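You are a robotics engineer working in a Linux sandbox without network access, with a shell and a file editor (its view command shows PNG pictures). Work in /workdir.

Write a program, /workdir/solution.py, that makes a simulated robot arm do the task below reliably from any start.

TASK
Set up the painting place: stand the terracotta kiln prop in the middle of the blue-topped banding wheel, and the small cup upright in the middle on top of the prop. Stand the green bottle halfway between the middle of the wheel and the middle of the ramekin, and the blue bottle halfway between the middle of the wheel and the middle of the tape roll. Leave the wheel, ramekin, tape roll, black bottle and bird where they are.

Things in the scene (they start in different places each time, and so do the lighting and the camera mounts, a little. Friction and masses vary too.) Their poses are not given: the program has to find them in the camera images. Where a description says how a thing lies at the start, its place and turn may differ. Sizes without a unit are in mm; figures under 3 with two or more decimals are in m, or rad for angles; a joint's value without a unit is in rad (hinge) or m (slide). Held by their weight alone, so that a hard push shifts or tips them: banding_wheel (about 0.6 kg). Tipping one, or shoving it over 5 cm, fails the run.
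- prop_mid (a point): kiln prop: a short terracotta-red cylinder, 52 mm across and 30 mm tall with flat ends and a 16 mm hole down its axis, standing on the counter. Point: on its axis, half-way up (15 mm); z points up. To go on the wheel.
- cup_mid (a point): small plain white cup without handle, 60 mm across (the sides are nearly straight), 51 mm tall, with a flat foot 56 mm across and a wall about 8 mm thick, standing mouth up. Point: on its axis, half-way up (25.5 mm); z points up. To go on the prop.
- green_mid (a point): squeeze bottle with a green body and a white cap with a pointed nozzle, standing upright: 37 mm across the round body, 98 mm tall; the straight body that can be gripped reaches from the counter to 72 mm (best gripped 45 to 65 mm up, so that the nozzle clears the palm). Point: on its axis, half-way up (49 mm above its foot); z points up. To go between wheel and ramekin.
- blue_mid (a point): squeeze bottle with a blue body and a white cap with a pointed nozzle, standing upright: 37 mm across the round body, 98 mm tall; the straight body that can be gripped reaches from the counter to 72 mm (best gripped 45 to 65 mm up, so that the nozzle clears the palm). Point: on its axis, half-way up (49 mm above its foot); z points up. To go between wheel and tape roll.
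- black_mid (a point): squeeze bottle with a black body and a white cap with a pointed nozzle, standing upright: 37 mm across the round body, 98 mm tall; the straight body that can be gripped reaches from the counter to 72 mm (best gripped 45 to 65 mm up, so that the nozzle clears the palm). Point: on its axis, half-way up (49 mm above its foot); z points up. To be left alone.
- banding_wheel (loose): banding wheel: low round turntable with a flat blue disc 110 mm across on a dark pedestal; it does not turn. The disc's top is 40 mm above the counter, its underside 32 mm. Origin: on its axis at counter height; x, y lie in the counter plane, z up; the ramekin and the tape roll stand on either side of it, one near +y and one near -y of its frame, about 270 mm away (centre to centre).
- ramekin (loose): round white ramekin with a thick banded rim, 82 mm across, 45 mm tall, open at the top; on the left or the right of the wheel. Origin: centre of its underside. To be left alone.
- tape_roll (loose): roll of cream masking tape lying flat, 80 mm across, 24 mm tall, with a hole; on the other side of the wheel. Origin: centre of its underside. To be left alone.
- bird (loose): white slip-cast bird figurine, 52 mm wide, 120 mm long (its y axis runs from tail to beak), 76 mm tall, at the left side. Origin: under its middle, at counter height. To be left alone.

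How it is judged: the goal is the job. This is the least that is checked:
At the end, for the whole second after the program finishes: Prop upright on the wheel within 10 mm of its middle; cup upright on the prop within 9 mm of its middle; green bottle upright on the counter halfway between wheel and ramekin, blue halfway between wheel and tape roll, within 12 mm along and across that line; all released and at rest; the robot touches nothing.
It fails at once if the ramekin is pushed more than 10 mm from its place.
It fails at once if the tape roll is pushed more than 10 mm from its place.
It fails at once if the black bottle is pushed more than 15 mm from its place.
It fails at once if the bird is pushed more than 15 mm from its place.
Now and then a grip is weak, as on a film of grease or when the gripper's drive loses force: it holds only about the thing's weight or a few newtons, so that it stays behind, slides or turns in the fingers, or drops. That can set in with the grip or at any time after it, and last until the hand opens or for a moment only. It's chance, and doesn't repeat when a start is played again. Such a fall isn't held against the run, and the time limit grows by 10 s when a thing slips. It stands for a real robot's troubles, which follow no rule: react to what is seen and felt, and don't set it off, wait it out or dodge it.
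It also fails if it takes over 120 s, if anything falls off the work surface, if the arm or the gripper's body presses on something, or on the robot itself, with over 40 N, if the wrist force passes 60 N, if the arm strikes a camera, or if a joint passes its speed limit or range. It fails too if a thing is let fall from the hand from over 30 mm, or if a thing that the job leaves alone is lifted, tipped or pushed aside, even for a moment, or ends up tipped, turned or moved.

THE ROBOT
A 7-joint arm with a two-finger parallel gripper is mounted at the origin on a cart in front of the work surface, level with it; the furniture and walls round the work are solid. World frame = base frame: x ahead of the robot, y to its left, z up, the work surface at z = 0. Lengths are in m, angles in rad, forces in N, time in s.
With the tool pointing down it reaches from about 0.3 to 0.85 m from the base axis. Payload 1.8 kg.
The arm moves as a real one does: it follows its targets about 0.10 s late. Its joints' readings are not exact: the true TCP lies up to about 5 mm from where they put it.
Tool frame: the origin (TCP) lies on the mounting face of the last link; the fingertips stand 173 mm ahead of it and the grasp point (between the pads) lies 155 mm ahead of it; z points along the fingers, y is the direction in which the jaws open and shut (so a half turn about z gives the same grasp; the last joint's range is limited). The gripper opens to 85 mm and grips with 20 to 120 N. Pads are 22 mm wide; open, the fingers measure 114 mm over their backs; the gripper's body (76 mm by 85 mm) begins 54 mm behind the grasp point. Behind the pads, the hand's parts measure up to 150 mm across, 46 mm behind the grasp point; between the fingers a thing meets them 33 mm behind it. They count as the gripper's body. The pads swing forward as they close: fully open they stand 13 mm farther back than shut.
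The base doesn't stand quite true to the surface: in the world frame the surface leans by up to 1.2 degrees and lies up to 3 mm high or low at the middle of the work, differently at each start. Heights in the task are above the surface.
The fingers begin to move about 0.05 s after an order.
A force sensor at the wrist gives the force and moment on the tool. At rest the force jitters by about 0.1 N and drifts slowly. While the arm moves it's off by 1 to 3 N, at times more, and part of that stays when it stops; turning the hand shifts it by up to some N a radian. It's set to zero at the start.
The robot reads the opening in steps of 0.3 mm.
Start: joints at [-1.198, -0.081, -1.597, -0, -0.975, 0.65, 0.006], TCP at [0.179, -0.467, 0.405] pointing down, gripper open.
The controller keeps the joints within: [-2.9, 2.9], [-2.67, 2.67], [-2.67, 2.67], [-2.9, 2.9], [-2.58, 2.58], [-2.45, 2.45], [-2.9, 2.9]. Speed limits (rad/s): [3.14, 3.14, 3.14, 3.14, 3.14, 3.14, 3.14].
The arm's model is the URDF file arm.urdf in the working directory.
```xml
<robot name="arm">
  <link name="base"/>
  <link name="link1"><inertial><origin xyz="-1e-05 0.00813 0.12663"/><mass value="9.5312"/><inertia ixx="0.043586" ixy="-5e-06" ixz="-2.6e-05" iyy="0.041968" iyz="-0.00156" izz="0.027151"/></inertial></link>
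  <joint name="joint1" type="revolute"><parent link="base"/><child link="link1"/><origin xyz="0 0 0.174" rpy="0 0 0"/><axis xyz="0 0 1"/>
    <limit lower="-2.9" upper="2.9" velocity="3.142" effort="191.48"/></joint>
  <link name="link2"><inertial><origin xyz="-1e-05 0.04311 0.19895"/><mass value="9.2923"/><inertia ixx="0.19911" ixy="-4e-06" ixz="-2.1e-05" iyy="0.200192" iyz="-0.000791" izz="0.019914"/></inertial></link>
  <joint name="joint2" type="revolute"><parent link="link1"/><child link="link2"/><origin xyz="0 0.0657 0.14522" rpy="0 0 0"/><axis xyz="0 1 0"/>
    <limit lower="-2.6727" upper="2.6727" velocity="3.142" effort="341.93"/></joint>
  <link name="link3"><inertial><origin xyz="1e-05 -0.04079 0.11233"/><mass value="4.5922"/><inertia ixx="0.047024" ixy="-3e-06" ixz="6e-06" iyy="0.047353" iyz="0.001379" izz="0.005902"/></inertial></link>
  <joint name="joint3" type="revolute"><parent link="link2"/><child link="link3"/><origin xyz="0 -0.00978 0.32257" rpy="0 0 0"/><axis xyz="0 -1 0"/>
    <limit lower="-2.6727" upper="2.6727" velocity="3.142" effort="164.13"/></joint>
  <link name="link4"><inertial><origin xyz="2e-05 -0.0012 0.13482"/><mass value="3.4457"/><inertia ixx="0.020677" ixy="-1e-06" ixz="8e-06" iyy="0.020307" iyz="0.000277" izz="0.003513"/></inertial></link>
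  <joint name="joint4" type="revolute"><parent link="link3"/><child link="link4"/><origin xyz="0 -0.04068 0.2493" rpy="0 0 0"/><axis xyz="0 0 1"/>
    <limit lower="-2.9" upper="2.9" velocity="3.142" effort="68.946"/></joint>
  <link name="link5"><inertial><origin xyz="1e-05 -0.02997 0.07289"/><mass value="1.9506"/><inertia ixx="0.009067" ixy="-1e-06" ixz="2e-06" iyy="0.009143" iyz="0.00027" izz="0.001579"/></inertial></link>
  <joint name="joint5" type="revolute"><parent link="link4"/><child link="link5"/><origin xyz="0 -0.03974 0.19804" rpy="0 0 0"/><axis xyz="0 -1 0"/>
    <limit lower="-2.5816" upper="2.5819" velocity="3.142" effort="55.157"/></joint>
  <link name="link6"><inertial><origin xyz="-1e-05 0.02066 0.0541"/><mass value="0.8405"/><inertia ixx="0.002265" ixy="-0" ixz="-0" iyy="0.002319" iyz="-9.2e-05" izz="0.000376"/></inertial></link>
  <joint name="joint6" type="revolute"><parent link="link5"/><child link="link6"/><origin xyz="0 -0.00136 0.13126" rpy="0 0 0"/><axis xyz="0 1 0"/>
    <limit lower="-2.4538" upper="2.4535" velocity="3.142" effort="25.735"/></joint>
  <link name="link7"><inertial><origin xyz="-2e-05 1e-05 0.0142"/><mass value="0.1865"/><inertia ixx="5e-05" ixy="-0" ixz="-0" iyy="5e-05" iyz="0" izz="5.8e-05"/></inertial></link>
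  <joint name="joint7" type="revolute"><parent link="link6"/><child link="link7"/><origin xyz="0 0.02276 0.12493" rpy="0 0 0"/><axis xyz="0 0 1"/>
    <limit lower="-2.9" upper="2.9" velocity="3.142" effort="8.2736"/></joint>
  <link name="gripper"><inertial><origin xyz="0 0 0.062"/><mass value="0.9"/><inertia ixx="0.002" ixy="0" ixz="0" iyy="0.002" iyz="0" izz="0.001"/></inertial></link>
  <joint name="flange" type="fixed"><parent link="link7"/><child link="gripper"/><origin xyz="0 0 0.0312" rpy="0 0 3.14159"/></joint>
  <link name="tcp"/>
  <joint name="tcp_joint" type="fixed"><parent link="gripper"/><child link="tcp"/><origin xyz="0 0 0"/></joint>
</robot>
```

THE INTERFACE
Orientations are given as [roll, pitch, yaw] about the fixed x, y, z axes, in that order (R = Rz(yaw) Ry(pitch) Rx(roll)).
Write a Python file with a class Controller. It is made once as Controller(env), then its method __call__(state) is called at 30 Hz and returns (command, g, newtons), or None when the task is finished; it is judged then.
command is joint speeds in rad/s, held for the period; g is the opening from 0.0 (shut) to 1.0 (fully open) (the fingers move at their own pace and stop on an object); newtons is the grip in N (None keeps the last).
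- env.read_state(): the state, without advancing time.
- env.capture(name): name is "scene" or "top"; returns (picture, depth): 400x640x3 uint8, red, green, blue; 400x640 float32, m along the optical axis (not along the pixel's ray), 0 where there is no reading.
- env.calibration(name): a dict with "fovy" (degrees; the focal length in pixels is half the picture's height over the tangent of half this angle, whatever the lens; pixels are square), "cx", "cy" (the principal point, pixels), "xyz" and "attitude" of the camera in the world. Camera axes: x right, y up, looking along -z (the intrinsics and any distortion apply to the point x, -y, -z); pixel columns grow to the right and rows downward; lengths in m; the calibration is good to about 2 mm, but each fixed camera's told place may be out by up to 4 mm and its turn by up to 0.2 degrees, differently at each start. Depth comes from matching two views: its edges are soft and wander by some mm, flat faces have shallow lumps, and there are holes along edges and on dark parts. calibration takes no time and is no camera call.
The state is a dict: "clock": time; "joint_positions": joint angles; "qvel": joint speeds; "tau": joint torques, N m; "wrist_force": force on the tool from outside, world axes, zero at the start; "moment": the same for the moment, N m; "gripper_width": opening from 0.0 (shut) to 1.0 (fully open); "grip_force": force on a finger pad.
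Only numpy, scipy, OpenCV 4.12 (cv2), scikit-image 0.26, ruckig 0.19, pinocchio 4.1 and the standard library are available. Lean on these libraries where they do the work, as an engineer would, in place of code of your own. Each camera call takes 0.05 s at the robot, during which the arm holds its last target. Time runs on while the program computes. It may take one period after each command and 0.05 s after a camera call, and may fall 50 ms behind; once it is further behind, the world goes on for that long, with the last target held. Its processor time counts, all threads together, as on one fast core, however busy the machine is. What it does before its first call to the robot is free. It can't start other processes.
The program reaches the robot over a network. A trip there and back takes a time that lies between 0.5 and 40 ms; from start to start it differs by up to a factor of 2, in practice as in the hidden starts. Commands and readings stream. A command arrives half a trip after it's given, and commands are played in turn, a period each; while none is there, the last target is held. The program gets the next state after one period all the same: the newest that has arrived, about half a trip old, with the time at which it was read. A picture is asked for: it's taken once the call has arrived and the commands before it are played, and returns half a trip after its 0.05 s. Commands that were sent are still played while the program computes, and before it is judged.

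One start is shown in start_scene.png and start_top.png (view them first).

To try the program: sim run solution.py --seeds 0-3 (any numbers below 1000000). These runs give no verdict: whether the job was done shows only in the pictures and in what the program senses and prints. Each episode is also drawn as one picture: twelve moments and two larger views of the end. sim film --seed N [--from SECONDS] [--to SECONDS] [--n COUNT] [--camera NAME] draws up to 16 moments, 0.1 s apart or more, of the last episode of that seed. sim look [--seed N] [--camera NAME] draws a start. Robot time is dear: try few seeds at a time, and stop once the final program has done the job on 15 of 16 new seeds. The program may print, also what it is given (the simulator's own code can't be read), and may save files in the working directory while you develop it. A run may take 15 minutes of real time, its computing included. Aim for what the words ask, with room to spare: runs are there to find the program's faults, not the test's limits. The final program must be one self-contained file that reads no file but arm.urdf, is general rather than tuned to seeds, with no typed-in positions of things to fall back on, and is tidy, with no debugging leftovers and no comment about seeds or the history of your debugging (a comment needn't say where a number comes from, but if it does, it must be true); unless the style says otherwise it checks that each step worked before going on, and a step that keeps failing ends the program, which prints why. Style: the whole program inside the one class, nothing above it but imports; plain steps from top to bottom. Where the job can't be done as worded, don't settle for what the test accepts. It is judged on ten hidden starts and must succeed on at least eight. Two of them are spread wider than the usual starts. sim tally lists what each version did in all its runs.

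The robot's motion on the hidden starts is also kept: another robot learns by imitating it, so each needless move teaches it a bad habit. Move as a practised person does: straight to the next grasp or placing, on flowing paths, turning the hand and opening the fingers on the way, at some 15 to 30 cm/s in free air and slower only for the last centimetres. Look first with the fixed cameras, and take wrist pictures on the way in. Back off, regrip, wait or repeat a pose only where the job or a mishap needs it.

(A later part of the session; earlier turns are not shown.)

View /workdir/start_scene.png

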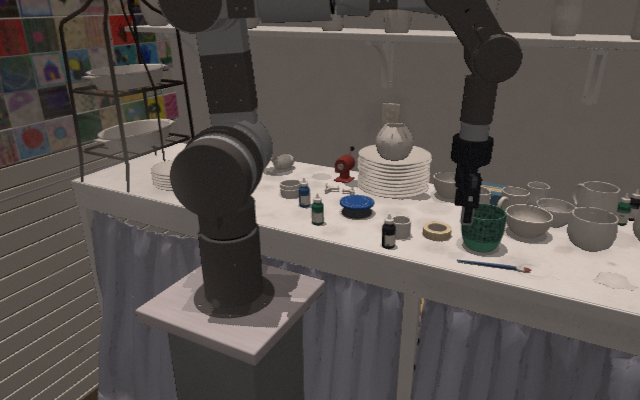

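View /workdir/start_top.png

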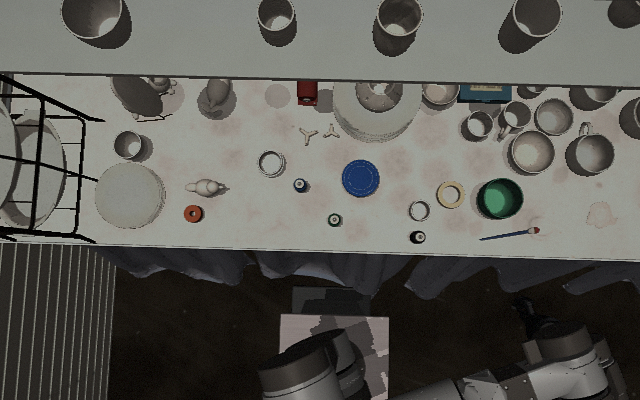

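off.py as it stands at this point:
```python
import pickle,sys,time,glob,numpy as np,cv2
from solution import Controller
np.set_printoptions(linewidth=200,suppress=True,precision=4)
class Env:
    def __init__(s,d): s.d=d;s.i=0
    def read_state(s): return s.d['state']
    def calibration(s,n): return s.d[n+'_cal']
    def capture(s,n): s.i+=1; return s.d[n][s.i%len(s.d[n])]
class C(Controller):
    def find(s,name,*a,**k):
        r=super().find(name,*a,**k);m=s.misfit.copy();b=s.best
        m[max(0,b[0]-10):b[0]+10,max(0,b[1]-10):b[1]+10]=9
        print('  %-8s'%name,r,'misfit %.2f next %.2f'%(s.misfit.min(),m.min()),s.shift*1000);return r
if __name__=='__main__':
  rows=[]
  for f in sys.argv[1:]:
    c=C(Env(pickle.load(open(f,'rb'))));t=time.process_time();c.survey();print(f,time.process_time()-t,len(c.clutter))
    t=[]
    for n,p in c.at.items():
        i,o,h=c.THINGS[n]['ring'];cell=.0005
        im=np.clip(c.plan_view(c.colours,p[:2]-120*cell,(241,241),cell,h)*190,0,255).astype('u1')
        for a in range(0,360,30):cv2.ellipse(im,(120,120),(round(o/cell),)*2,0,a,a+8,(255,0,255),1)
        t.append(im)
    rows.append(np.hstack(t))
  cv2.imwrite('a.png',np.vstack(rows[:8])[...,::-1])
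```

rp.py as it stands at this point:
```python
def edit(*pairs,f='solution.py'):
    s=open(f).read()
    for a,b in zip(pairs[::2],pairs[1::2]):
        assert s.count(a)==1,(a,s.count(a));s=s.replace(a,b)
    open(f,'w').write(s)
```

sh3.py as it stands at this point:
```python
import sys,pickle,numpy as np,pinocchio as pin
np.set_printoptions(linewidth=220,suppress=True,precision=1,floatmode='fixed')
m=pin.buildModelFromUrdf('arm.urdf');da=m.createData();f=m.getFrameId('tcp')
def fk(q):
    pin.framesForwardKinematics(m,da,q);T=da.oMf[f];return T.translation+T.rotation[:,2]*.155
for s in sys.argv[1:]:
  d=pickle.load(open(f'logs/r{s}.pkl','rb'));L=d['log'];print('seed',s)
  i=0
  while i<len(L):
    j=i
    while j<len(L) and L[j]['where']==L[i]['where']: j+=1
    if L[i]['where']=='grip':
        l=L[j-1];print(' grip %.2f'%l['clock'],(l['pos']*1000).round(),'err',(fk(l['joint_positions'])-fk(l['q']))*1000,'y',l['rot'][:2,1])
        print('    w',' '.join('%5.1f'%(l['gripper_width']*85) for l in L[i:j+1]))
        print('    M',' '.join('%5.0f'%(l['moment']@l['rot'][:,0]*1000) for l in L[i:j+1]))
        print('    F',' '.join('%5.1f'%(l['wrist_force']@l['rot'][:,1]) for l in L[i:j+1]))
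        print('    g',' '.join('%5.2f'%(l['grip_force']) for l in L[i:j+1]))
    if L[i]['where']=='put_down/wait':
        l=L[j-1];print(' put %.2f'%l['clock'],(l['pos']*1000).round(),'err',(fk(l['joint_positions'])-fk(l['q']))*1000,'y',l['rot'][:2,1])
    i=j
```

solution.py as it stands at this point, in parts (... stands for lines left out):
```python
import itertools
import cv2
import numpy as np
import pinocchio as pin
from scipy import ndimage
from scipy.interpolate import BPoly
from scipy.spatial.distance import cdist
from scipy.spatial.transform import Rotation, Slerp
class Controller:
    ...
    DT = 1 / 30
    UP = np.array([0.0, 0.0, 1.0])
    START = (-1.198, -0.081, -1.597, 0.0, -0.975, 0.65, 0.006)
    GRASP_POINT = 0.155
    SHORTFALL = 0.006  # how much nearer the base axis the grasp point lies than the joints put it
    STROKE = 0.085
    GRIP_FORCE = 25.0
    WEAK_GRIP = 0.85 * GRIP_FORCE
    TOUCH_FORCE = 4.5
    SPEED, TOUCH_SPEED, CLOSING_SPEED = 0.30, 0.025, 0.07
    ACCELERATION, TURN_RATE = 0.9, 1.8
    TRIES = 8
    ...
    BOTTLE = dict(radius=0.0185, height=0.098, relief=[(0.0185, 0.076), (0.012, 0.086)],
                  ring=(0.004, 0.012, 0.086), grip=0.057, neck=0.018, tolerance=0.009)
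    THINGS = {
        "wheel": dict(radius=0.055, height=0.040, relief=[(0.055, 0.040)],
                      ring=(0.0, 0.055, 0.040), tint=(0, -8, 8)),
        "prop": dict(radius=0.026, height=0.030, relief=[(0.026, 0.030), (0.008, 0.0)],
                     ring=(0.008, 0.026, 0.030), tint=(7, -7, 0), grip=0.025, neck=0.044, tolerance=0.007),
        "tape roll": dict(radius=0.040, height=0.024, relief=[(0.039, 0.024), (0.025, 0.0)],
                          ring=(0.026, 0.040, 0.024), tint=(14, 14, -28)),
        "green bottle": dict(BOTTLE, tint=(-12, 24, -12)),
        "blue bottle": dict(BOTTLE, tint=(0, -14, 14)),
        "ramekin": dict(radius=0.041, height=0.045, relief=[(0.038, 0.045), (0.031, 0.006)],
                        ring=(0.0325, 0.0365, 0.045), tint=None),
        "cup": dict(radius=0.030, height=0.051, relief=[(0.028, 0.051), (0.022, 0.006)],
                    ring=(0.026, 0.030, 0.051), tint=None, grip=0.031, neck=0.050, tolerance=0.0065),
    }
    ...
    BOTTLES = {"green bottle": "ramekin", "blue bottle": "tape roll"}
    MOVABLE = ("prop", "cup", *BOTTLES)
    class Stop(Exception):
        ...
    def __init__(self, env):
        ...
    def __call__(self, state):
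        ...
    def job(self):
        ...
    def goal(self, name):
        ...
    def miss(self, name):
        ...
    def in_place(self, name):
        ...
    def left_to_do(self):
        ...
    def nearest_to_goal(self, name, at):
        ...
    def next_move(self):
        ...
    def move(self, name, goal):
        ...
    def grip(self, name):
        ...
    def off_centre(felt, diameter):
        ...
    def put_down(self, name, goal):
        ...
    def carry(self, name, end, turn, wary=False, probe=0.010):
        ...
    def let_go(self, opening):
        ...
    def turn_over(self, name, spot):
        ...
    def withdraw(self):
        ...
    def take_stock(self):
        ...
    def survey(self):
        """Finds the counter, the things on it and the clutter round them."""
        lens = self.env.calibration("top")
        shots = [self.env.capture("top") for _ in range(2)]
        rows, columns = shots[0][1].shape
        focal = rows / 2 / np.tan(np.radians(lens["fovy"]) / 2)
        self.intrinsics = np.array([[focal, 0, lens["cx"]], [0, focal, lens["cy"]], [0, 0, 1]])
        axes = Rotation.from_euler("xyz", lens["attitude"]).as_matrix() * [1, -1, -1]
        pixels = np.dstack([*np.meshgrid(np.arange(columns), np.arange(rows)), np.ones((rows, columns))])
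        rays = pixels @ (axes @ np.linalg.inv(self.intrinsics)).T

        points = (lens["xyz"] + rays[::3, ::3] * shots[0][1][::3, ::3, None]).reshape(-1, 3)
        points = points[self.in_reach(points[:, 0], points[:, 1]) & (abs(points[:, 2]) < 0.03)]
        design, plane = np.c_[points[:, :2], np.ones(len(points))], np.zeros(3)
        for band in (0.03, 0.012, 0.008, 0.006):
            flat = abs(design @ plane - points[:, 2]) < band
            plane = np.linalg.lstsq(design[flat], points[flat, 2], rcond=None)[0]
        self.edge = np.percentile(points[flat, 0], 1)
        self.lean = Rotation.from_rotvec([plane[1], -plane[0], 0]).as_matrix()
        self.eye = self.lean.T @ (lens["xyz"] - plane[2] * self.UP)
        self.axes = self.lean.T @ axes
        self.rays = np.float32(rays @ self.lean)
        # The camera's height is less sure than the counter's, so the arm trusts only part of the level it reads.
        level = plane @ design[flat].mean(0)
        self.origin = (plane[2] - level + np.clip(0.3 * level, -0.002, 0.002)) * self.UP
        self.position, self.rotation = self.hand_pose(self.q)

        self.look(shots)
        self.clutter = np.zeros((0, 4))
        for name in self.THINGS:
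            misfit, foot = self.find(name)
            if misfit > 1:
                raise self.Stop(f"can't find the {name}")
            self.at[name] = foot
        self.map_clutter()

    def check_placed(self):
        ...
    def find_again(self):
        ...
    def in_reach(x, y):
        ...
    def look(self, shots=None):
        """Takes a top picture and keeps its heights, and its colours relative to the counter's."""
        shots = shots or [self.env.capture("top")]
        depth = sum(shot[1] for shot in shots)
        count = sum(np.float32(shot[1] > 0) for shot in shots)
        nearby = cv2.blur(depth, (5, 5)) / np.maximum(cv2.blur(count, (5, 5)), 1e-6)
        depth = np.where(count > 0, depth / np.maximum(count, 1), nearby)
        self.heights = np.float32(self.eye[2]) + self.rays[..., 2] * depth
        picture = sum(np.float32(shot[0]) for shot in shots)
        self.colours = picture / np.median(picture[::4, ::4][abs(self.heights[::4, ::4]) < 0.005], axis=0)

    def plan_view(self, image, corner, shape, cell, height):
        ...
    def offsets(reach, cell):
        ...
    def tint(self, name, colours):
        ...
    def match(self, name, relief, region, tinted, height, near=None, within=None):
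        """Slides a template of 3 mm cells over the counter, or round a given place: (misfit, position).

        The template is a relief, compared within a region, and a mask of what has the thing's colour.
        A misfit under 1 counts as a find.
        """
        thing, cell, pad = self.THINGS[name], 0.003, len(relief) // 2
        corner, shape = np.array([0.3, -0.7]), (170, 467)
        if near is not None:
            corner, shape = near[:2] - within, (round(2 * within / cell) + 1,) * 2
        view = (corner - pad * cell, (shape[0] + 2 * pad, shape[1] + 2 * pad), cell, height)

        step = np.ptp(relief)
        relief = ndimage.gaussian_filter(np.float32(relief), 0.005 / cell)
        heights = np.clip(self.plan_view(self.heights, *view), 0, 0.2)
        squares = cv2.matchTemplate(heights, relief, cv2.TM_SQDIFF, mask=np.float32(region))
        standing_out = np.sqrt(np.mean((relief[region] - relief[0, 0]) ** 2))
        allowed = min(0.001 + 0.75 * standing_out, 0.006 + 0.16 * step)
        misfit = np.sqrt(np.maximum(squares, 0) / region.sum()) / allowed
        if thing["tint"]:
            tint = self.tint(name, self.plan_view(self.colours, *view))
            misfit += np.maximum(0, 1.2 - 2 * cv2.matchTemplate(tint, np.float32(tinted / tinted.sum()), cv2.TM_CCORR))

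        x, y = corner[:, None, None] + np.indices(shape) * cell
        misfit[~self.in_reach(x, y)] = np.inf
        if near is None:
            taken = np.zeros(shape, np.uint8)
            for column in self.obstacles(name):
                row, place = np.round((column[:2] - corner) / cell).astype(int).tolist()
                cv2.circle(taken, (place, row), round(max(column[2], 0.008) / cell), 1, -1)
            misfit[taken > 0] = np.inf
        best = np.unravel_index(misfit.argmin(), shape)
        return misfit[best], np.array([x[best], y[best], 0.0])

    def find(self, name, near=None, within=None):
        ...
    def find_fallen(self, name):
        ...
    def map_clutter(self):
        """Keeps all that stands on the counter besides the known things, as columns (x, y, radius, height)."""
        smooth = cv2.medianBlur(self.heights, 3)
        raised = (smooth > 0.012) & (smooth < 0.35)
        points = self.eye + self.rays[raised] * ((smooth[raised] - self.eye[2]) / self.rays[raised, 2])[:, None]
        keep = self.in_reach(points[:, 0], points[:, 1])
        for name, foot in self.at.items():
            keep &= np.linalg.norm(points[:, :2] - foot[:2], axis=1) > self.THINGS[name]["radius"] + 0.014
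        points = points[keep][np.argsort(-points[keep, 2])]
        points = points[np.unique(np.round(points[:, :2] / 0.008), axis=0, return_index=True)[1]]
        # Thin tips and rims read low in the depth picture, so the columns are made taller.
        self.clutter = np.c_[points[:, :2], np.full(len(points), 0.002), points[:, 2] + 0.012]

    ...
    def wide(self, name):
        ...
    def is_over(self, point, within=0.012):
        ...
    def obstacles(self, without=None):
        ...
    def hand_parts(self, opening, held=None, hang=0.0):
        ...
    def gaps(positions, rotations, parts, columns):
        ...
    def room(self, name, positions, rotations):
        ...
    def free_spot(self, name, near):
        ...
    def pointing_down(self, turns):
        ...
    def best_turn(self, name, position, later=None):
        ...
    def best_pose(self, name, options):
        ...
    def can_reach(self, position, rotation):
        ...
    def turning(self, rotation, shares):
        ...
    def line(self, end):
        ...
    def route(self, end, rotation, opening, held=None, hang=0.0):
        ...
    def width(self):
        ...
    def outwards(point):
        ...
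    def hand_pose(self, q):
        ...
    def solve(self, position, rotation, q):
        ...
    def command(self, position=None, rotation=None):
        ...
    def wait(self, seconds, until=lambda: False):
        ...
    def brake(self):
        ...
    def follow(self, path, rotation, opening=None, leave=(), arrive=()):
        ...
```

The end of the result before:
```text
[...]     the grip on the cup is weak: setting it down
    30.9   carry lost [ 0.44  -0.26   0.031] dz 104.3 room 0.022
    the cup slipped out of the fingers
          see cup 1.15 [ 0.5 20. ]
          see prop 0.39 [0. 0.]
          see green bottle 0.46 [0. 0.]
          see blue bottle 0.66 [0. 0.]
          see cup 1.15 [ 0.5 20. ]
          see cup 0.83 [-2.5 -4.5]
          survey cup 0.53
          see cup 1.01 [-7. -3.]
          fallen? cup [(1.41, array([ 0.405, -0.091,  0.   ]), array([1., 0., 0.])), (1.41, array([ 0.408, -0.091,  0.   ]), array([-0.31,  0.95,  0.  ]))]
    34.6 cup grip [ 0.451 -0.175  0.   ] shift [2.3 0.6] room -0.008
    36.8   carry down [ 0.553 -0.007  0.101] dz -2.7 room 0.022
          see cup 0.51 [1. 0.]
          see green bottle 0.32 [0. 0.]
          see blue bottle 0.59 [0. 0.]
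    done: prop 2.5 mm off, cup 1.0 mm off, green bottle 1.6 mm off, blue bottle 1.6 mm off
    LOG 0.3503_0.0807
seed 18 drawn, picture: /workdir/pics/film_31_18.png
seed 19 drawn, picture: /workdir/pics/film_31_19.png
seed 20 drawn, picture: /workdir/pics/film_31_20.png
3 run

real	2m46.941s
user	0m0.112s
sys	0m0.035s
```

```bash
cd /workdir; sed -i "s/if L\[i\]\['where'\]=='grip'/if L[i]['where'].endswith('grip')/; s/%5.2f/%5.3f/" sh3.py; python sh3.py 18 14 | head -42; python - <<'E'
import pickle,numpy as np,cv2
from off import *
t=[]
for s in (18,19,20):
    d=pickle.load(open(f'logs/r{s}.pkl','rb'));c=Controller(Env(d));c.survey()
    for T,n,sh in d['shots']:
        if s==18 and 25<T<65 and int(T) in(26,35,45,54,58,64) or s==19 and int(T) in (27,36,44,51) or s==20 and int(T) in (11,32):
            c.look([sh]);a=(np.array([.32,-.25]),(160,260),.002,.04)
            im=np.vstack([cv2.applyColorMap(np.clip(c.plan_view(c.heights,*a)/.1*255,0,255).astype('u1'),cv2.COLORMAP_TURBO),np.clip(c.plan_view(c.colours,*a)*200,0,255).astype('u1')[...,::-1]])
            im=np.ascontiguousarray(im);cv2.putText(im,f'{s} {T:.1f}',(5,20),0,.6,(255,255,255),2);t.append(im)
while len(t)%5:t.append(t[0]*0)
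cv2.imwrite('a.png',cv2.resize(np.vstack([np.hstack(t[i:i+5]) for i in range(0,len(t),5)]),None,fx=1.4,fy=1.4))
E
```

View /workdir/a.png

```text
seed 18
 grip 2.70 [ 418.0 -282.0   57.0] err [-0.1  0.2  0.1] y [-1.0  0.2]
    w  73.0  73.0  71.7  69.3  67.0  64.7  62.4  60.1  57.7  55.4  53.1  50.8  48.5  46.1  43.8  41.5  39.2  36.9  35.8
    M   -31   -27   -15     1    11     8   -28   -35   -21     3    -2    -9   -16   -30   -10     1   -59    -9   -67
    F  -0.2   0.1  -0.2  -0.1  -0.1  -0.5   0.2   0.2  -0.6  -0.7  -0.2  -0.1   0.1   0.2   0.0  -0.4   0.1  -0.5   0.2
    g 0.000 0.000 0.000 0.000 0.000 0.000 0.000 0.000 0.000 0.000 0.000 0.000 0.000 0.000 0.000 0.000 0.083 0.017 25.014
 grip 8.28 [426.0 258.0  25.0] err [-0.1 -0.1  0.2] y [ 0.0 -1.0]
    w  85.1  85.1  83.8  81.5  79.1  76.8  74.5  72.2  69.9  67.5  65.2  62.9  60.3  58.0  55.7  53.4  51.0  50.0
    M     7     7    27    51    41    14    16    29    30    33    25    20    14    29   -67   -25   -13   -11
    F   0.5   0.6   0.8   0.4   0.4   1.1   1.2   0.5   0.6   0.9   0.6   0.9   0.6   0.5   1.6   1.4   0.8   1.2
    g 0.000 0.000 0.000 0.000 0.000 0.000 0.000 0.000 0.000 0.000 0.000 0.000 0.000 0.000 0.085 0.000 0.056 26.789
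 grip 14.28 [527.0 147.0  25.0] err [0.0 0.0 0.2] y [-0.9 -0.3]
    w  85.1  85.1  83.8  81.5  79.1  76.8  74.5  72.2  69.9  67.5  65.2  62.9  60.6  58.0  55.7  53.4  51.0  50.0
    M   -23   -15    -3    18    62    32   -18   -24   -12    -1    18     2   -13   -22    -7   -59   -49  -101
    F   0.8   0.4   0.1   0.3  -0.4  -0.8   0.2   0.0  -0.1  -0.2  -0.3  -0.3   0.3   0.4   0.0   0.6   0.2   0.8
    g 0.000 0.000 0.000 0.000 0.000 0.000 0.000 0.000 0.000 0.000 0.000 0.000 0.000 0.000 0.000 0.000 0.031 27.495
 grip 18.79 [534.0 105.0  57.0] err [-0.0  0.2  0.1] y [-1.0  0.2]
    w  73.0  73.0  71.7  69.3  67.0  64.7  62.4  60.1  57.7  55.4  53.1  50.8  48.5  46.1  43.8  41.5  39.2  36.9  35.6
    M   -29    -8     4    20   -22   -42   -23    -0     5    -3   -16   -20   -23    -7     3    -5   121   100   -66
    F  -0.6   0.0  -0.4  -0.7  -0.5   0.1  -0.1  -0.7  -0.6  -0.7  -0.0  -0.1  -0.5  -0.7  -0.7  -0.5   0.3  -0.2   0.1
    g 0.000 0.000 0.000 0.000 0.000 0.000 0.000 0.000 0.000 0.000 0.000 0.000 0.000 0.000 0.000 0.000 0.637 0.472 25.156
 grip 23.38 [ 396.0 -184.0   31.0] err [-0.3 -0.1  0.2] y [-1.0  0.2]
    w  85.1  85.1  83.8  81.5  79.1  76.8  74.5  72.2  69.9  67.5  65.2  62.9  60.6  58.3
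    M   -24   -23   -15    10    17   -24   -40   -11    -9   -14  -230  -181  -131  -201
    F   0.4   0.1  -0.6  -0.7  -0.8  -0.3   0.3  -0.2  -0.3  -0.5  -1.2   1.2   0.7  -0.2
    g 0.000 0.000 0.000 0.000 0.000 0.000 0.000 0.000 0.000 0.000 0.969 0.118 0.064 8.312
 grip 29.13 [595.0 139.0  57.0] err [-0.1  0.1  0.2] y [-1.0  0.1]
    w  73.0  73.0  71.7  69.3  67.0  64.7  62.4  60.1  57.7  55.4  53.1  50.8  48.5  46.1  43.8  41.5  39.2  36.9  35.6
    M   -27   -35   -17    -3     7    25     7   -40   -36   -13     3     1    -2   -26   -28   -17   -63   -66   -45
    F   0.1   0.3   0.0  -0.1  -0.7  -0.7  -0.8   0.4   0.1  -0.2  -0.1  -0.5  -0.2  -0.1   0.0   0.0  -0.2   0.0   0.1
    g 0.000 0.000 0.000 0.000 0.000 0.000 0.000 0.000 0.000 0.000 0.000 0.000 0.000 0.000 0.000 0.000 0.133 0.147 25.147
 grip 33.08 [556.0  17.0  71.0] err [-0.2  0.1  0.3] y [-0.7 -0.7]
    w  85.1  85.1  83.8  81.5  79.1  76.8  74.5  72.2  69.9  67.5  65.2  62.9  60.3  58.0  55.7  53.4  51.0
    M    -2     0    24    26    14    -4     2     3     9    16    10     5     3     7     8   -31   127
    F   0.0  -0.1  -0.3  -0.0  -0.1   0.0   0.1  -0.2   0.0   0.3   0.1  -0.1  -0.1   0.5   0.0   0.1   1.1
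    g 0.000 0.000 0.000 0.000 0.000 0.000 0.000 0.000 0.000 0.000 0.000 0.000 0.000 0.000 0.000 0.183 4.872
 grip 37.70 [670.0 127.0  31.0] err [-3.7 -1.6 -0.3] y [-0.7 -0.7]
    w  85.1  85.1  83.8  81.5  79.1  76.8  74.5  72.2  69.9  67.5  65.2  62.9  60.6  58.3
    M    -0    -6    -7    -1    11    34    -9  -301  -594  -931 -1230 -1576 -1712 -1913
    F   0.3   0.7   0.6   0.7  -0.3  -0.1  -0.1   1.4   2.4   3.5   6.1   8.2   9.0  10.3
    g 0.000 0.000 0.000 0.000 0.000 0.000 0.109 0.740 1.432 2.188 2.907 3.590 3.985 4.454
 grip 42.62 [670.0 127.0  31.0] err [-3.4 -0.9 -0.1] y [-0.7 -0.7]
Exception ignored on flushing sys.stdout:
BrokenPipeError: [Errno 32] Broken pipe
```

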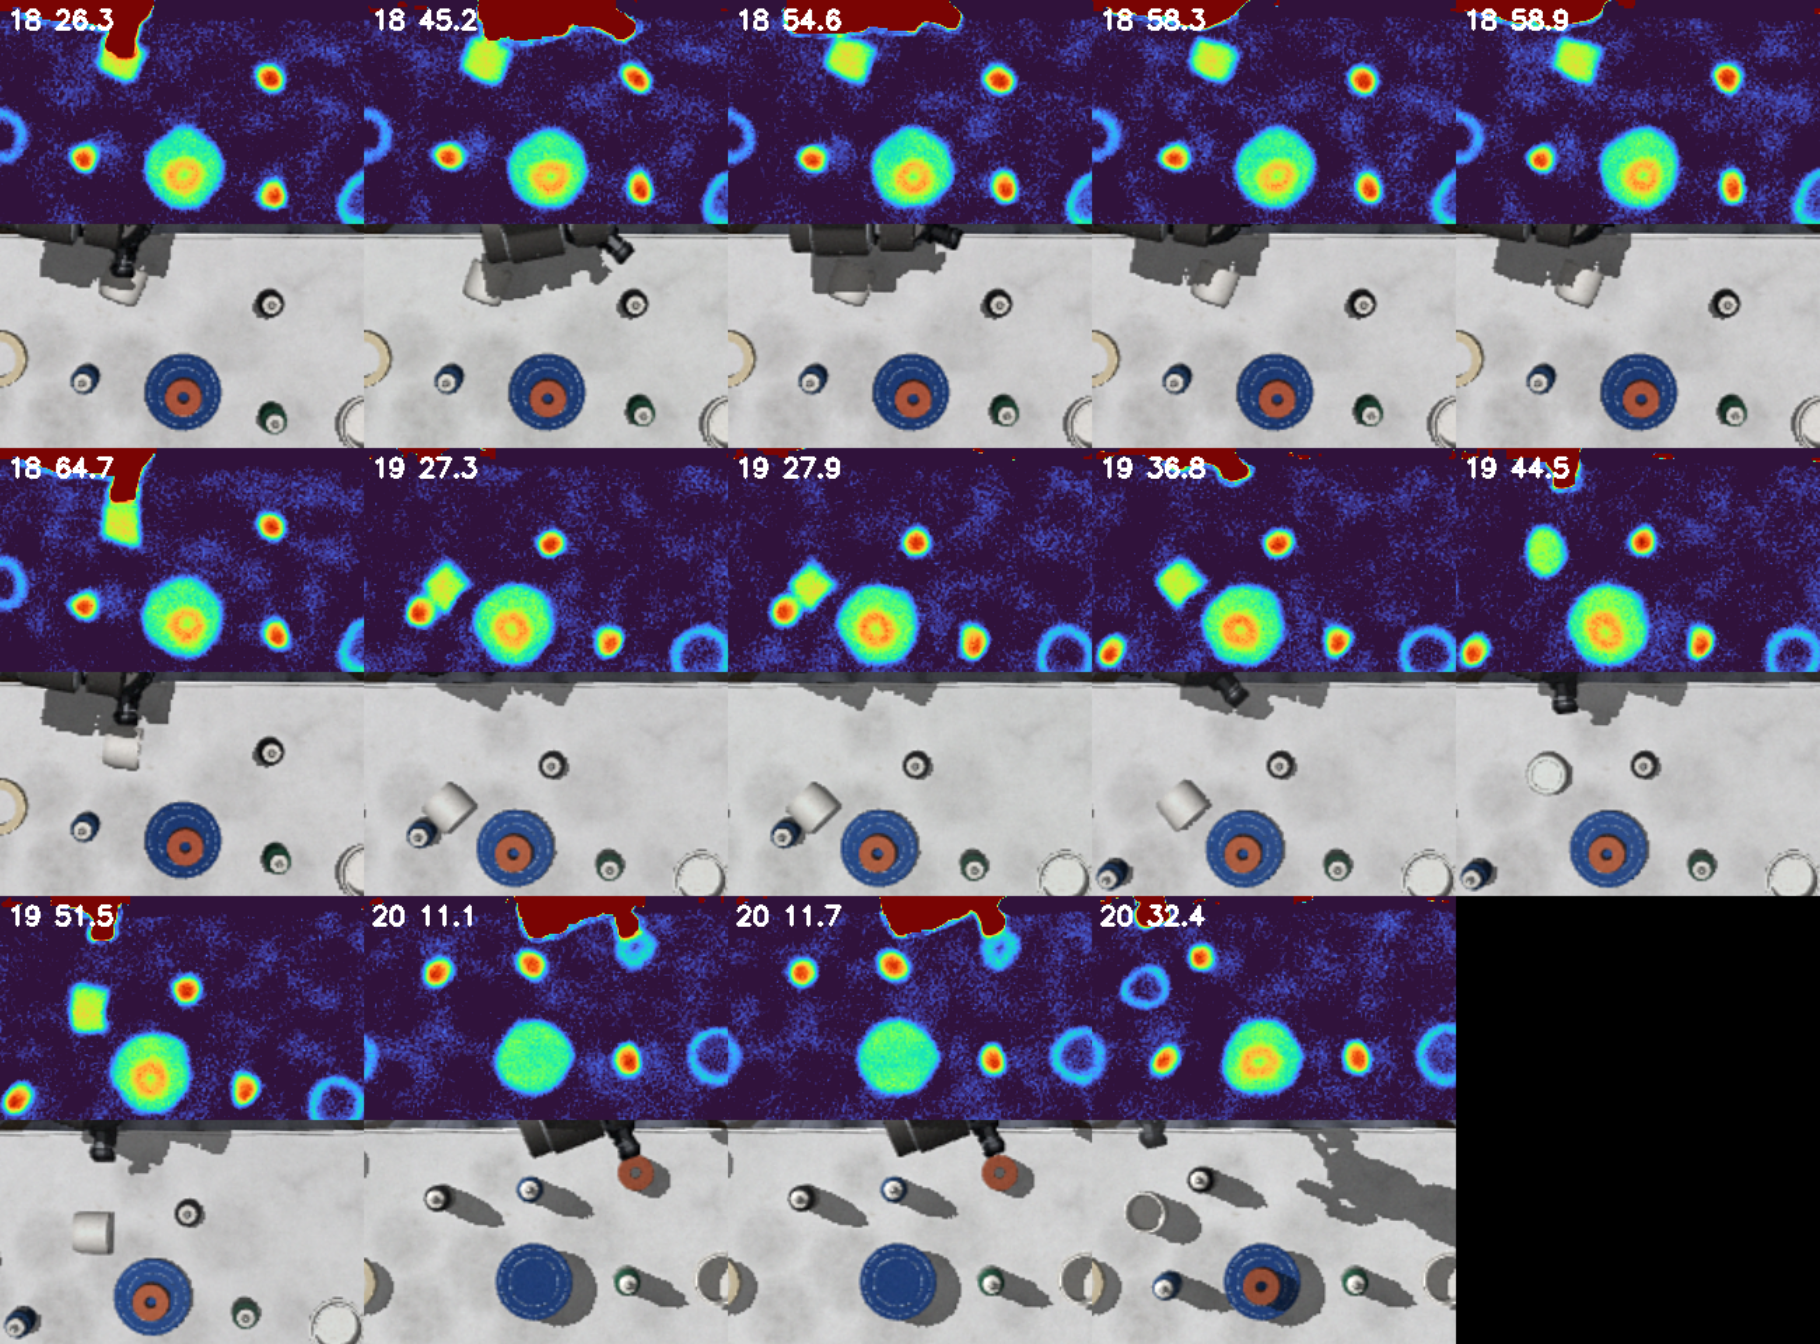

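```bash
cd /workdir; python - <<'E'
from rp import edit
edit('''        shots = [self.env.capture("top") for _ in range(2)]
''','''        shots = [self.env.capture("top") for _ in range(3)]
''',
'''        self.heights = np.float32(self.eye[2]) + self.rays[..., 2] * depth
''','''        self.heights = cv2.medianBlur(np.float32(self.eye[2]) + self.rays[..., 2] * depth, 3)
''',
'''        smooth = cv2.medianBlur(self.heights, 3)
        raised = (smooth > 0.012) & (smooth < 0.35)
        points = self.eye + self.rays[raised] * ((smooth[raised] - self.eye[2]) / self.rays[raised, 2])[:, None]
''','''        raised = (self.heights > 0.012) & (self.heights < 0.35)
        points = self.eye + self.rays[raised] * ((self.heights[raised] - self.eye[2]) / self.rays[raised, 2])[:, None]
''')
s=open('solution.py').read()
open('solution.py','w').write(s.replace("        best = np.unravel_index(misfit.argmin(), shape)\n","        best = np.unravel_index(misfit.argmin(), shape)\n        self.misfit = misfit; self.best = best\n"))
E
cat > ev.py <<'E'
import pickle,glob,numpy as np,collections,sys
from off import Env
from solution import Controller
np.set_printoptions(precision=2,suppress=True,linewidth=220)
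R=collections.defaultdict(list)
for f in sorted(glob.glob('data/s?.pkl')+[f for f in glob.glob('logs/r*.pkl') if int(f[6:-4])>7]):
    d=pickle.load(open(f,'rb'));c=Controller(Env(d));c.survey()
    for tag,sh in (('multi',d['top']),('one',d['top'][:1])):
        c.look(sh)
        for n in c.THINGS:
            m,p=c.find(n);mm=c.misfit.copy();b=c.best;mm[max(0,b[0]-12):b[0]+12,max(0,b[1]-12):b[1]+12]=9
            R[n,tag].append((m,mm.min(),np.linalg.norm(p-c.at[n])*1000))
    if 'ev' in d and d['ev'][-1][0]=='see':
        p=[e for e in d['ev'] if e[0]=='see' and e[1]=='cup' and e[2][2]>.06 and e[3]<1.1]
        if p and f not in('logs/r18.pkl','logs/r17.pkl'):
            c.look([d['shots'][-1][2]]);R['stack','one'].append((c.find('cup',p[-1][2],.02)[0],9,0))
for k,v in sorted(R.items()):
    v=np.array(v);print(k,len(v),'true med %.2f top'%np.median(v[:,0]),np.sort(v[:,0])[-3:],'false',np.sort(v[:,1])[:3],'pos',np.sort(v[:,2])[-3:])
E
python ev.py; python fit.py 14 15 16 18 19 20 | head -9; python - <<'E'
import pickle,numpy as np
for e in pickle.load(open('/workdir/logs/r18.pkl','rb'))['ev'][:4]: print(e[0],e[1],e[2].round(4),np.round(e[3],2)[:2,1] if e[0]!='see' else '')
E
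```

```text
('blue bottle', 'multi') 21 true med 0.46 top [0.57 0.57 0.63] false [1.55 1.57 1.6 ] pos [0. 0. 0.]
('blue bottle', 'one') 21 true med 0.43 top [0.61 0.65 0.7 ] false [1.55 1.56 1.57] pos [0.5  0.5  0.71]
('cup', 'multi') 21 true med 0.43 top [0.63 0.67 0.69] false [0.85 0.86 0.86] pos [0. 0. 0.]
('cup', 'one') 21 true med 0.46 top [0.6  0.61 0.74] false [0.8  0.85 0.87] pos [0.  0.5 0.5]
('green bottle', 'multi') 21 true med 0.41 top [0.52 0.55 0.59] false [1.42 1.52 1.54] pos [0.  0.  0.5]
('green bottle', 'one') 21 true med 0.44 top [0.55 0.56 0.61] false [1.45 1.52 1.53] pos [0.5  0.5  0.71]
('prop', 'multi') 21 true med 0.31 top [0.41 0.42 0.43] false [2.04 2.06 2.07] pos [0. 0. 0.]
('prop', 'one') 21 true med 0.35 top [0.41 0.42 0.46] false [1.99 2.06 2.07] pos [0.  0.  0.5]
('ramekin', 'multi') 21 true med 0.39 top [0.47 0.49 0.58] false [0.94 0.94 0.95] pos [0. 0. 0.]
('ramekin', 'one') 21 true med 0.43 top [0.56 0.58 0.62] false [0.92 0.93 0.94] pos [0.  0.5 0.5]
('stack', 'one') 11 true med 0.54 top [0.61 0.62 0.65] false [9. 9. 9.] pos [0. 0. 0.]
('tape roll', 'multi') 21 true med 0.35 top [0.44 0.45 0.56] false [1.16 1.28 1.33] pos [0.5  0.71 0.71]
('tape roll', 'one') 21 true med 0.36 top [0.52 0.52 0.59] false [1.15 1.3  1.31] pos [0.5 0.5 0.5]
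('wheel', 'multi') 21 true med 0.28 top [0.34 0.34 0.37] false [1.66 1.67 1.67] pos [0. 0. 0.]
('wheel', 'one') 21 true med 0.31 top [0.37 0.37 0.4 ] false [1.64 1.65 1.66] pos [0. 0. 0.]
{} rms 1.99 max 10.1 per-start rms 2.6
{'rad': 0.9} rms 1.97 max 10.0 per-start rms 2.5
{'ys': 0.2} rms 1.98 max 10.1 per-start rms 2.5
{'rad': 0.7, 'rad1': 1.4} rms 1.91 max 10.1 per-start rms 2.3
{'ys': 0.1, 'xs': 1.2} rms 1.91 max 10.0 per-start rms 2.3
{'rad': 0.7, 'rad1': 1.4, 'tan': -0.4} rms 1.91 max 10.1 per-start rms 2.3
{'rad': 1.1, 'rad1': 1.4, 'ys': -0.1} rms 1.91 max 10.1 per-start rms 2.3
{'rad': 0.7, 'rad1': 1.4, 'cx': -0.7, 'cy': 1.6} rms 1.91 max 10.1 per-start rms 2.1
{'ys': 0.1, 'xs': 1.2, 'cx': 0.5, 'cy': 1.8} rms 1.91 max 10.0 per-start rms 2.1
grip green bottle [ 0.4175 -0.282   0.    ] [-0.99  0.16]
carry green bottle [0.5835 0.1438 0.057 ] [ 0.02 -1.  ]
see green bottle [0.591  0.1473 0.    ] 
grip prop [0.426  0.2575 0.    ] [ 0.02 -1.  ]
```

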